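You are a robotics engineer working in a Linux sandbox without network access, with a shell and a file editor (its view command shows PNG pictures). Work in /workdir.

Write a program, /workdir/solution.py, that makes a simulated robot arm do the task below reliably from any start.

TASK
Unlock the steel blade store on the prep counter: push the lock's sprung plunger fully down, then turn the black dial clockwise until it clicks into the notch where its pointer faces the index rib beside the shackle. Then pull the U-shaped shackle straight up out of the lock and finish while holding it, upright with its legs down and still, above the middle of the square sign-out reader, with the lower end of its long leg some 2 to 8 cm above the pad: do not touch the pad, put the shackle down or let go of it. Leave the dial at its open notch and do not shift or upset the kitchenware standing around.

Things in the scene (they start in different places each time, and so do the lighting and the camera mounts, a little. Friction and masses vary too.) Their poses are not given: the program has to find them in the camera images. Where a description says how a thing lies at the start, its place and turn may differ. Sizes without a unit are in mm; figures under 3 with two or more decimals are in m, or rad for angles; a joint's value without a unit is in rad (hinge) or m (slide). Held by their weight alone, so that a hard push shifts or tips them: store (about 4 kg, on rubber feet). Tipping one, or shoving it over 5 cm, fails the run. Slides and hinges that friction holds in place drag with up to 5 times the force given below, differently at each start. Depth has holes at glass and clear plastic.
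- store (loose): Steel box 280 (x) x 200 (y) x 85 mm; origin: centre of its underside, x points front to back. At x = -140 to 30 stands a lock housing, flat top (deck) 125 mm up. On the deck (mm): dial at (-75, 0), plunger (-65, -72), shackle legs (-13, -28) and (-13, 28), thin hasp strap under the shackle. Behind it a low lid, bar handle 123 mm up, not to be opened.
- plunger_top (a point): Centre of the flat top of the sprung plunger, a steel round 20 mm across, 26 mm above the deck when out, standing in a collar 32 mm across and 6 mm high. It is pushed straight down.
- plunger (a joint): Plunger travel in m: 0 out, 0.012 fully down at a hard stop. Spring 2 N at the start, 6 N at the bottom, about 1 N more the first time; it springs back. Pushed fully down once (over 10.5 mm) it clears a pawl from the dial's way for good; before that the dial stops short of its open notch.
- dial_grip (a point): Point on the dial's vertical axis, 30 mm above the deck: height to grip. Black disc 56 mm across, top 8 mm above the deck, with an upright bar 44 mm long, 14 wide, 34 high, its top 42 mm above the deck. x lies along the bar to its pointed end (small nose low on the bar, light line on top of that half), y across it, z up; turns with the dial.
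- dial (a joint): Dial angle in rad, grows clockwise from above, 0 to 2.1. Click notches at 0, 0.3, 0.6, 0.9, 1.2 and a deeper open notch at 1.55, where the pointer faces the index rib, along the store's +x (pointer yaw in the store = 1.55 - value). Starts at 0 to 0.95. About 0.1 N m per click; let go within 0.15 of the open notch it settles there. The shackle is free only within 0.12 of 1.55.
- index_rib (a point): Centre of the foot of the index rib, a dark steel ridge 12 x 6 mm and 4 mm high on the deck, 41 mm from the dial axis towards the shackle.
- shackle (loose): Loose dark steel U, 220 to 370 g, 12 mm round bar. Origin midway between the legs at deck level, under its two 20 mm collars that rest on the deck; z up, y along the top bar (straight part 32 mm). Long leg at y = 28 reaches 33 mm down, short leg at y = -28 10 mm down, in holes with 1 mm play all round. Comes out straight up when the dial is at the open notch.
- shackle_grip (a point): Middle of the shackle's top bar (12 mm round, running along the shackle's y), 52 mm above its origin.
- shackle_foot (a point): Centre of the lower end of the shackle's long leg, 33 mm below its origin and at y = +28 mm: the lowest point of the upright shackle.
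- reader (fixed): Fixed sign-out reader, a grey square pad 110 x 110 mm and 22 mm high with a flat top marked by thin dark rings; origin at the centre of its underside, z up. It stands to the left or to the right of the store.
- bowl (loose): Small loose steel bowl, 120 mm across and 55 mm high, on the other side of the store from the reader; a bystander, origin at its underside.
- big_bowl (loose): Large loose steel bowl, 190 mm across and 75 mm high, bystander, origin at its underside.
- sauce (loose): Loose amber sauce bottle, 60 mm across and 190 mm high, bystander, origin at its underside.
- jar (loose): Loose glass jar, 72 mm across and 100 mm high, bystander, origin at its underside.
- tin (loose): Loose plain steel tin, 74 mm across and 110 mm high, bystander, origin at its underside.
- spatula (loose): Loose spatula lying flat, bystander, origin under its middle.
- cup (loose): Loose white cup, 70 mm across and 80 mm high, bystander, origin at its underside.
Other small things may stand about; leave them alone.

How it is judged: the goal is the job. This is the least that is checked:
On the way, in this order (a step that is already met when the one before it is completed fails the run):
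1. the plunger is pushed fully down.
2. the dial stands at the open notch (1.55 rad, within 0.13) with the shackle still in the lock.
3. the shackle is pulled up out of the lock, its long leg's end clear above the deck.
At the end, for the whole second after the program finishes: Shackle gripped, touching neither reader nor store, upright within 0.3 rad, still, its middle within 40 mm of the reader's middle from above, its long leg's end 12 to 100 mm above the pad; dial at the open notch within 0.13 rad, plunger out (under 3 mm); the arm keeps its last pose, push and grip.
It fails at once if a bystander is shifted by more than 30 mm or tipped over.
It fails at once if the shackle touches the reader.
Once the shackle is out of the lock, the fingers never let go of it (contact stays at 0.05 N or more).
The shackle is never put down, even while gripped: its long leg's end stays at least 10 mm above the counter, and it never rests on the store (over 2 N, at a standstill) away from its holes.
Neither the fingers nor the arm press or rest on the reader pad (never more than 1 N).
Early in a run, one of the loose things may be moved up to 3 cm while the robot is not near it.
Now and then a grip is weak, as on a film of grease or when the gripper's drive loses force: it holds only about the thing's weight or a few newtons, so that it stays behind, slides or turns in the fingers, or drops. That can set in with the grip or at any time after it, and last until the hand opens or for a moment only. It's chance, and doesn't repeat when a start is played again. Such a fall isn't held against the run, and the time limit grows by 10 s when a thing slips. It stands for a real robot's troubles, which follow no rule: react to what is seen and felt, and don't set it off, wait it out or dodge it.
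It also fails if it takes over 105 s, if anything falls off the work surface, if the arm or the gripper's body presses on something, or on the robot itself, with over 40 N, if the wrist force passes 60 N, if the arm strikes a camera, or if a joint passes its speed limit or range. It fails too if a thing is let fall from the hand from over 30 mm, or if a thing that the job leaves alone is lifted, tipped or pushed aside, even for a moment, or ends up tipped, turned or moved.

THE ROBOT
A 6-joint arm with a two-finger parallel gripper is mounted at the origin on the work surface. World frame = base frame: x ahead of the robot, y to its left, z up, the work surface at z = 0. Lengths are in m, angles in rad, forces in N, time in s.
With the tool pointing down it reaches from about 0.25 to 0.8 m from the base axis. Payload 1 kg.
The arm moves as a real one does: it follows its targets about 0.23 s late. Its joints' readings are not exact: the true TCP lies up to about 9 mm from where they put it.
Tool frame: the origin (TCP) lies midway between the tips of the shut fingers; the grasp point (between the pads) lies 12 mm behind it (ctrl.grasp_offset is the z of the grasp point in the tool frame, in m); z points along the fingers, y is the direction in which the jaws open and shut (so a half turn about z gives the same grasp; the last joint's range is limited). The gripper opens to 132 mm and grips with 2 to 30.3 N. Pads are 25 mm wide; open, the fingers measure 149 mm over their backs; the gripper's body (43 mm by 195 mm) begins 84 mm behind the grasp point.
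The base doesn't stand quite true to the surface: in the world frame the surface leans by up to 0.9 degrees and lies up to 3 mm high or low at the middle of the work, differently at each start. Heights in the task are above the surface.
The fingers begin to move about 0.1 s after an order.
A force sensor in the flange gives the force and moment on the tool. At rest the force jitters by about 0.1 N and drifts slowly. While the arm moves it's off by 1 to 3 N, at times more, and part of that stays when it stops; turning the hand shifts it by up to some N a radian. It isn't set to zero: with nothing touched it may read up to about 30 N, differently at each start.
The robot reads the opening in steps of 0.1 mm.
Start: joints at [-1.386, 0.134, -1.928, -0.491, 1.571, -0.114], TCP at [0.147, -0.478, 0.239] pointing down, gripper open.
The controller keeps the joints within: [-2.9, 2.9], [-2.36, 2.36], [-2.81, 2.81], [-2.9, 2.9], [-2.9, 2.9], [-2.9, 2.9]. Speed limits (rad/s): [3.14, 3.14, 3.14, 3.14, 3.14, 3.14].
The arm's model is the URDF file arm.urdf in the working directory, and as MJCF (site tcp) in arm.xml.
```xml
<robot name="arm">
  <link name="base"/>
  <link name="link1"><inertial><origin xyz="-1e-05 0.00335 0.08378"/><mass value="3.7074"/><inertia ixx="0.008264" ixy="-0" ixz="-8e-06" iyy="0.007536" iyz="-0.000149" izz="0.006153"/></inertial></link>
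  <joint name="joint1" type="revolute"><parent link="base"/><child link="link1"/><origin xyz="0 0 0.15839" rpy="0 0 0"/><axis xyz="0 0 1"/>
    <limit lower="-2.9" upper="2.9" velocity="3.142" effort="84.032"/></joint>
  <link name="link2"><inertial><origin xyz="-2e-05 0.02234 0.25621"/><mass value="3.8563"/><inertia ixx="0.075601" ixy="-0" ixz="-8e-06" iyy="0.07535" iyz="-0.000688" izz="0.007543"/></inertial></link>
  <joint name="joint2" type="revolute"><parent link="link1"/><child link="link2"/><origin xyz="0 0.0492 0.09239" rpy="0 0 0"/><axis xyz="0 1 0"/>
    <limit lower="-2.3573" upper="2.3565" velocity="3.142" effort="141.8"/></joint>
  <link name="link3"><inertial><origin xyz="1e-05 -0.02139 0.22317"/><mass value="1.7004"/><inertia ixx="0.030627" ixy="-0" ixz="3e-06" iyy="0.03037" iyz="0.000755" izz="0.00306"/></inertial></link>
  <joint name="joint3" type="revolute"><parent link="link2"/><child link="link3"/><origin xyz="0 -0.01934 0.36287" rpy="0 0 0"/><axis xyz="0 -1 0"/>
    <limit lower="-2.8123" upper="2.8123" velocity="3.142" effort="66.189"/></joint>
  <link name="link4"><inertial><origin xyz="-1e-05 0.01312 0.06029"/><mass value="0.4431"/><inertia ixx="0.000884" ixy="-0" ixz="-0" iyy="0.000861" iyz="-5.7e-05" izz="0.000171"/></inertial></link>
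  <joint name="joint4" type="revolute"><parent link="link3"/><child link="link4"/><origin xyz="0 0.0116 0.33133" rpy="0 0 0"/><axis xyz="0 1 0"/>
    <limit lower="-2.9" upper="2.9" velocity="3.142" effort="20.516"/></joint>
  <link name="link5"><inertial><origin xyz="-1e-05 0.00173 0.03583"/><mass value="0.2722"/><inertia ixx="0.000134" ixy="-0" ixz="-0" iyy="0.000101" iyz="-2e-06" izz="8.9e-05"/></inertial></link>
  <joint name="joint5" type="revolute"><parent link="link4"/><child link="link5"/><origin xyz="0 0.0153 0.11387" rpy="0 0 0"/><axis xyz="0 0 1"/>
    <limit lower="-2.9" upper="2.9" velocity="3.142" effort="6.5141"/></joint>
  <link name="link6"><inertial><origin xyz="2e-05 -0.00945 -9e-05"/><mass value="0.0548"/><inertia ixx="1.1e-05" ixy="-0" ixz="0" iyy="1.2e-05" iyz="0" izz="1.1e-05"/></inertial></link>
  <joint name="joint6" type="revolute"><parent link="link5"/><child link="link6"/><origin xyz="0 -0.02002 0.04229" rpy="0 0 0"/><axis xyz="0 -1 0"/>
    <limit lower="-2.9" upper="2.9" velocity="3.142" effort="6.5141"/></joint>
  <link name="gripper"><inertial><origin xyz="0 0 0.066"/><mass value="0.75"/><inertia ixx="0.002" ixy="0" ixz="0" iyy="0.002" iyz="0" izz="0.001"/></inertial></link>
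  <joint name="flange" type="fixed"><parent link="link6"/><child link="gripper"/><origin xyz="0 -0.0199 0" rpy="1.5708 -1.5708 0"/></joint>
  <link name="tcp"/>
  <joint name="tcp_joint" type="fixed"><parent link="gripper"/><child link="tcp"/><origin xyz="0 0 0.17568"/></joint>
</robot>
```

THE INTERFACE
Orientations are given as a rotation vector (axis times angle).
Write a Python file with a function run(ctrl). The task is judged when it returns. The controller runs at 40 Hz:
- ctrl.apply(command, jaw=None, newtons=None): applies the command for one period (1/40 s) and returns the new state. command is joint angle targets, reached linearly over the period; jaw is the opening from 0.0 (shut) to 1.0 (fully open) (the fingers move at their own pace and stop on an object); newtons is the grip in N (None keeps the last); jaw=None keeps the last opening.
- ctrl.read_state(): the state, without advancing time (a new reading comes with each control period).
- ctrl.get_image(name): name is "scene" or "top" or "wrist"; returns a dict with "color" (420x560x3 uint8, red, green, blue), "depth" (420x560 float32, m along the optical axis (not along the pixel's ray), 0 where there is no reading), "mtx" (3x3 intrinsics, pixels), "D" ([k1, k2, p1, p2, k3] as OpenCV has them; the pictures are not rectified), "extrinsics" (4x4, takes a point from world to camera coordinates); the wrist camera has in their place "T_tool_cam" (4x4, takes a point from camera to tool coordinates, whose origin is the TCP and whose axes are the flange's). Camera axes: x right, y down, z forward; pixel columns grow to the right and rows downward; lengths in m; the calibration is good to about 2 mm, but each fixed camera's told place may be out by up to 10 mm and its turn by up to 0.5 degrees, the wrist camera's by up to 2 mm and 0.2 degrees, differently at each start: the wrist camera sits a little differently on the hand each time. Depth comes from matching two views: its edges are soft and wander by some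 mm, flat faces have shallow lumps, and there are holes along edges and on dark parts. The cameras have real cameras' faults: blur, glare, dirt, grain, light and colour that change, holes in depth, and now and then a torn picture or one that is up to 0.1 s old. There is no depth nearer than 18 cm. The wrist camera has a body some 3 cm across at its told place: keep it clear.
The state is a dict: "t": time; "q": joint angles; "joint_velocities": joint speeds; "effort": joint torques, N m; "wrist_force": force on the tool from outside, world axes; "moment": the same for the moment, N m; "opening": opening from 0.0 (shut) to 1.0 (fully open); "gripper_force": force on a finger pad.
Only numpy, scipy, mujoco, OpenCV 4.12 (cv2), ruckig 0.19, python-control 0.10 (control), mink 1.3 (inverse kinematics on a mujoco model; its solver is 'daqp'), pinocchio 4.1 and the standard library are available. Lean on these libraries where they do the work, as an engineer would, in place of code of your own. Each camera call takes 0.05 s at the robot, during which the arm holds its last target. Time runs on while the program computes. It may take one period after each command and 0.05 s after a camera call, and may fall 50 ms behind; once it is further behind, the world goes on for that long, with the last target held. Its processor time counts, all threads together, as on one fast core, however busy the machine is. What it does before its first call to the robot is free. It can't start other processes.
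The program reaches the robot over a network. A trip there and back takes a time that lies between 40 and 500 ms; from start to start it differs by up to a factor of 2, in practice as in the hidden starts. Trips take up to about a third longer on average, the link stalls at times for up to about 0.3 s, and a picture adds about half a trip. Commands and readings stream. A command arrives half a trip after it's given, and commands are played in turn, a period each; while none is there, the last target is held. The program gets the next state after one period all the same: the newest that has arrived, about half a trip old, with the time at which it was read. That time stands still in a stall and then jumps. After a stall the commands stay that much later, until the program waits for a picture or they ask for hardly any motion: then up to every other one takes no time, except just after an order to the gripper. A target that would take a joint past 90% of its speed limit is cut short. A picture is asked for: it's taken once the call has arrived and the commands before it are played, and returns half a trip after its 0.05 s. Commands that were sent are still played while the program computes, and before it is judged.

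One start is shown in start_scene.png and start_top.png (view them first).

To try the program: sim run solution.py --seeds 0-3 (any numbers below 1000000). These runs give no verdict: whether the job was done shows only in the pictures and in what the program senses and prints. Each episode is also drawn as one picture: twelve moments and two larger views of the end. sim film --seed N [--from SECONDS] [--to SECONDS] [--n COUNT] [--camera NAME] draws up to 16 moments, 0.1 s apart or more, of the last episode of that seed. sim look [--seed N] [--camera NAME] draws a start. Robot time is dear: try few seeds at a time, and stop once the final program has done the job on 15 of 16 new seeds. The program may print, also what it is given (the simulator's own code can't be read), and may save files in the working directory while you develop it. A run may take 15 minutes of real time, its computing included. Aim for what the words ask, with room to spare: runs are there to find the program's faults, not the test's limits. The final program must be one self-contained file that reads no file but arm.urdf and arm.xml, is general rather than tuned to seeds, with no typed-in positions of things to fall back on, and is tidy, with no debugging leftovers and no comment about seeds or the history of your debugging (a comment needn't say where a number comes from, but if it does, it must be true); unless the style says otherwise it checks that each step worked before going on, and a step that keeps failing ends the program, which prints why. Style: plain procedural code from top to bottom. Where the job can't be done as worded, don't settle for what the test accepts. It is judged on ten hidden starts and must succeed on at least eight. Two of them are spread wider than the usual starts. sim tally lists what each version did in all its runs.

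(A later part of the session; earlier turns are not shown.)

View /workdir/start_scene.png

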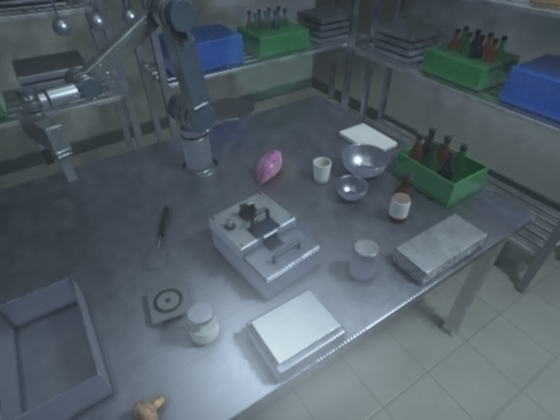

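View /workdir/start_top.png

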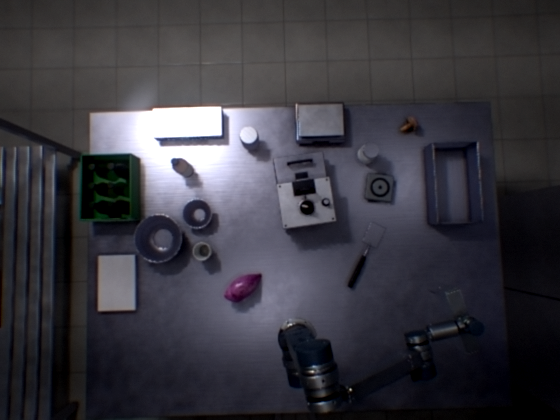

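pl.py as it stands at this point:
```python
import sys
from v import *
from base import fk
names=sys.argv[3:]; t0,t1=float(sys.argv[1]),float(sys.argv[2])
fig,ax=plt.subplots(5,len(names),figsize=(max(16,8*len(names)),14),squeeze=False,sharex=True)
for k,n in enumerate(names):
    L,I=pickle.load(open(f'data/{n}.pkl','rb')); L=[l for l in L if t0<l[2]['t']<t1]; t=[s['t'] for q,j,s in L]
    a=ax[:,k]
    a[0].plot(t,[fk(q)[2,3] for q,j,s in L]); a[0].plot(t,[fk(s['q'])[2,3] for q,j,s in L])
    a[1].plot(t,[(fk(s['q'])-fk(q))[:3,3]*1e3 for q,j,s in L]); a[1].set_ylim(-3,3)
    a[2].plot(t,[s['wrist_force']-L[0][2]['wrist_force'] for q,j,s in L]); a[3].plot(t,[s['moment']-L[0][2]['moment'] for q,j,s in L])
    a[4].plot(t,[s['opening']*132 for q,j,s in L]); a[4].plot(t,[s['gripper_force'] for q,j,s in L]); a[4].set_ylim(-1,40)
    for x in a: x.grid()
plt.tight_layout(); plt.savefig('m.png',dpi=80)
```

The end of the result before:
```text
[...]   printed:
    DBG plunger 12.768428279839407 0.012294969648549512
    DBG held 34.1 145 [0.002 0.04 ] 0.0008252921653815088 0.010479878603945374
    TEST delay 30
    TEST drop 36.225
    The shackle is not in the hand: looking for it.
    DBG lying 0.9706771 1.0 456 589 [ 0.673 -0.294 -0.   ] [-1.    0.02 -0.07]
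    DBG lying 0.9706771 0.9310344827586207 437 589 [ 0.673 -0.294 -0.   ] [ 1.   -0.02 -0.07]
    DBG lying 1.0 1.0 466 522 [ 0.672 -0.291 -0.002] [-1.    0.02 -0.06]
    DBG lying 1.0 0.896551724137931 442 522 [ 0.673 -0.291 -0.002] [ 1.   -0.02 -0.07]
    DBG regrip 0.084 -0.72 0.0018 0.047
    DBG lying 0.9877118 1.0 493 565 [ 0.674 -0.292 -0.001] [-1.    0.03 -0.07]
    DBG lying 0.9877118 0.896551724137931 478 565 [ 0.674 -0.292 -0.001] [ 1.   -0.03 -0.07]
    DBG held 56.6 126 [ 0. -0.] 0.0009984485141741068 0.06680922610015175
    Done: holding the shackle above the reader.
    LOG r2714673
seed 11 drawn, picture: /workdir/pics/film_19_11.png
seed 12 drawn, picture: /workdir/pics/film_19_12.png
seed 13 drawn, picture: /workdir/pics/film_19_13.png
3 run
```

View /workdir/pics/film_19_11.png

View /workdir/pics/film_19_12.png

```bash
cd /workdir; python pl.py 28 70 r2716170 r2715191 r2714673
```

View /workdir/m.png

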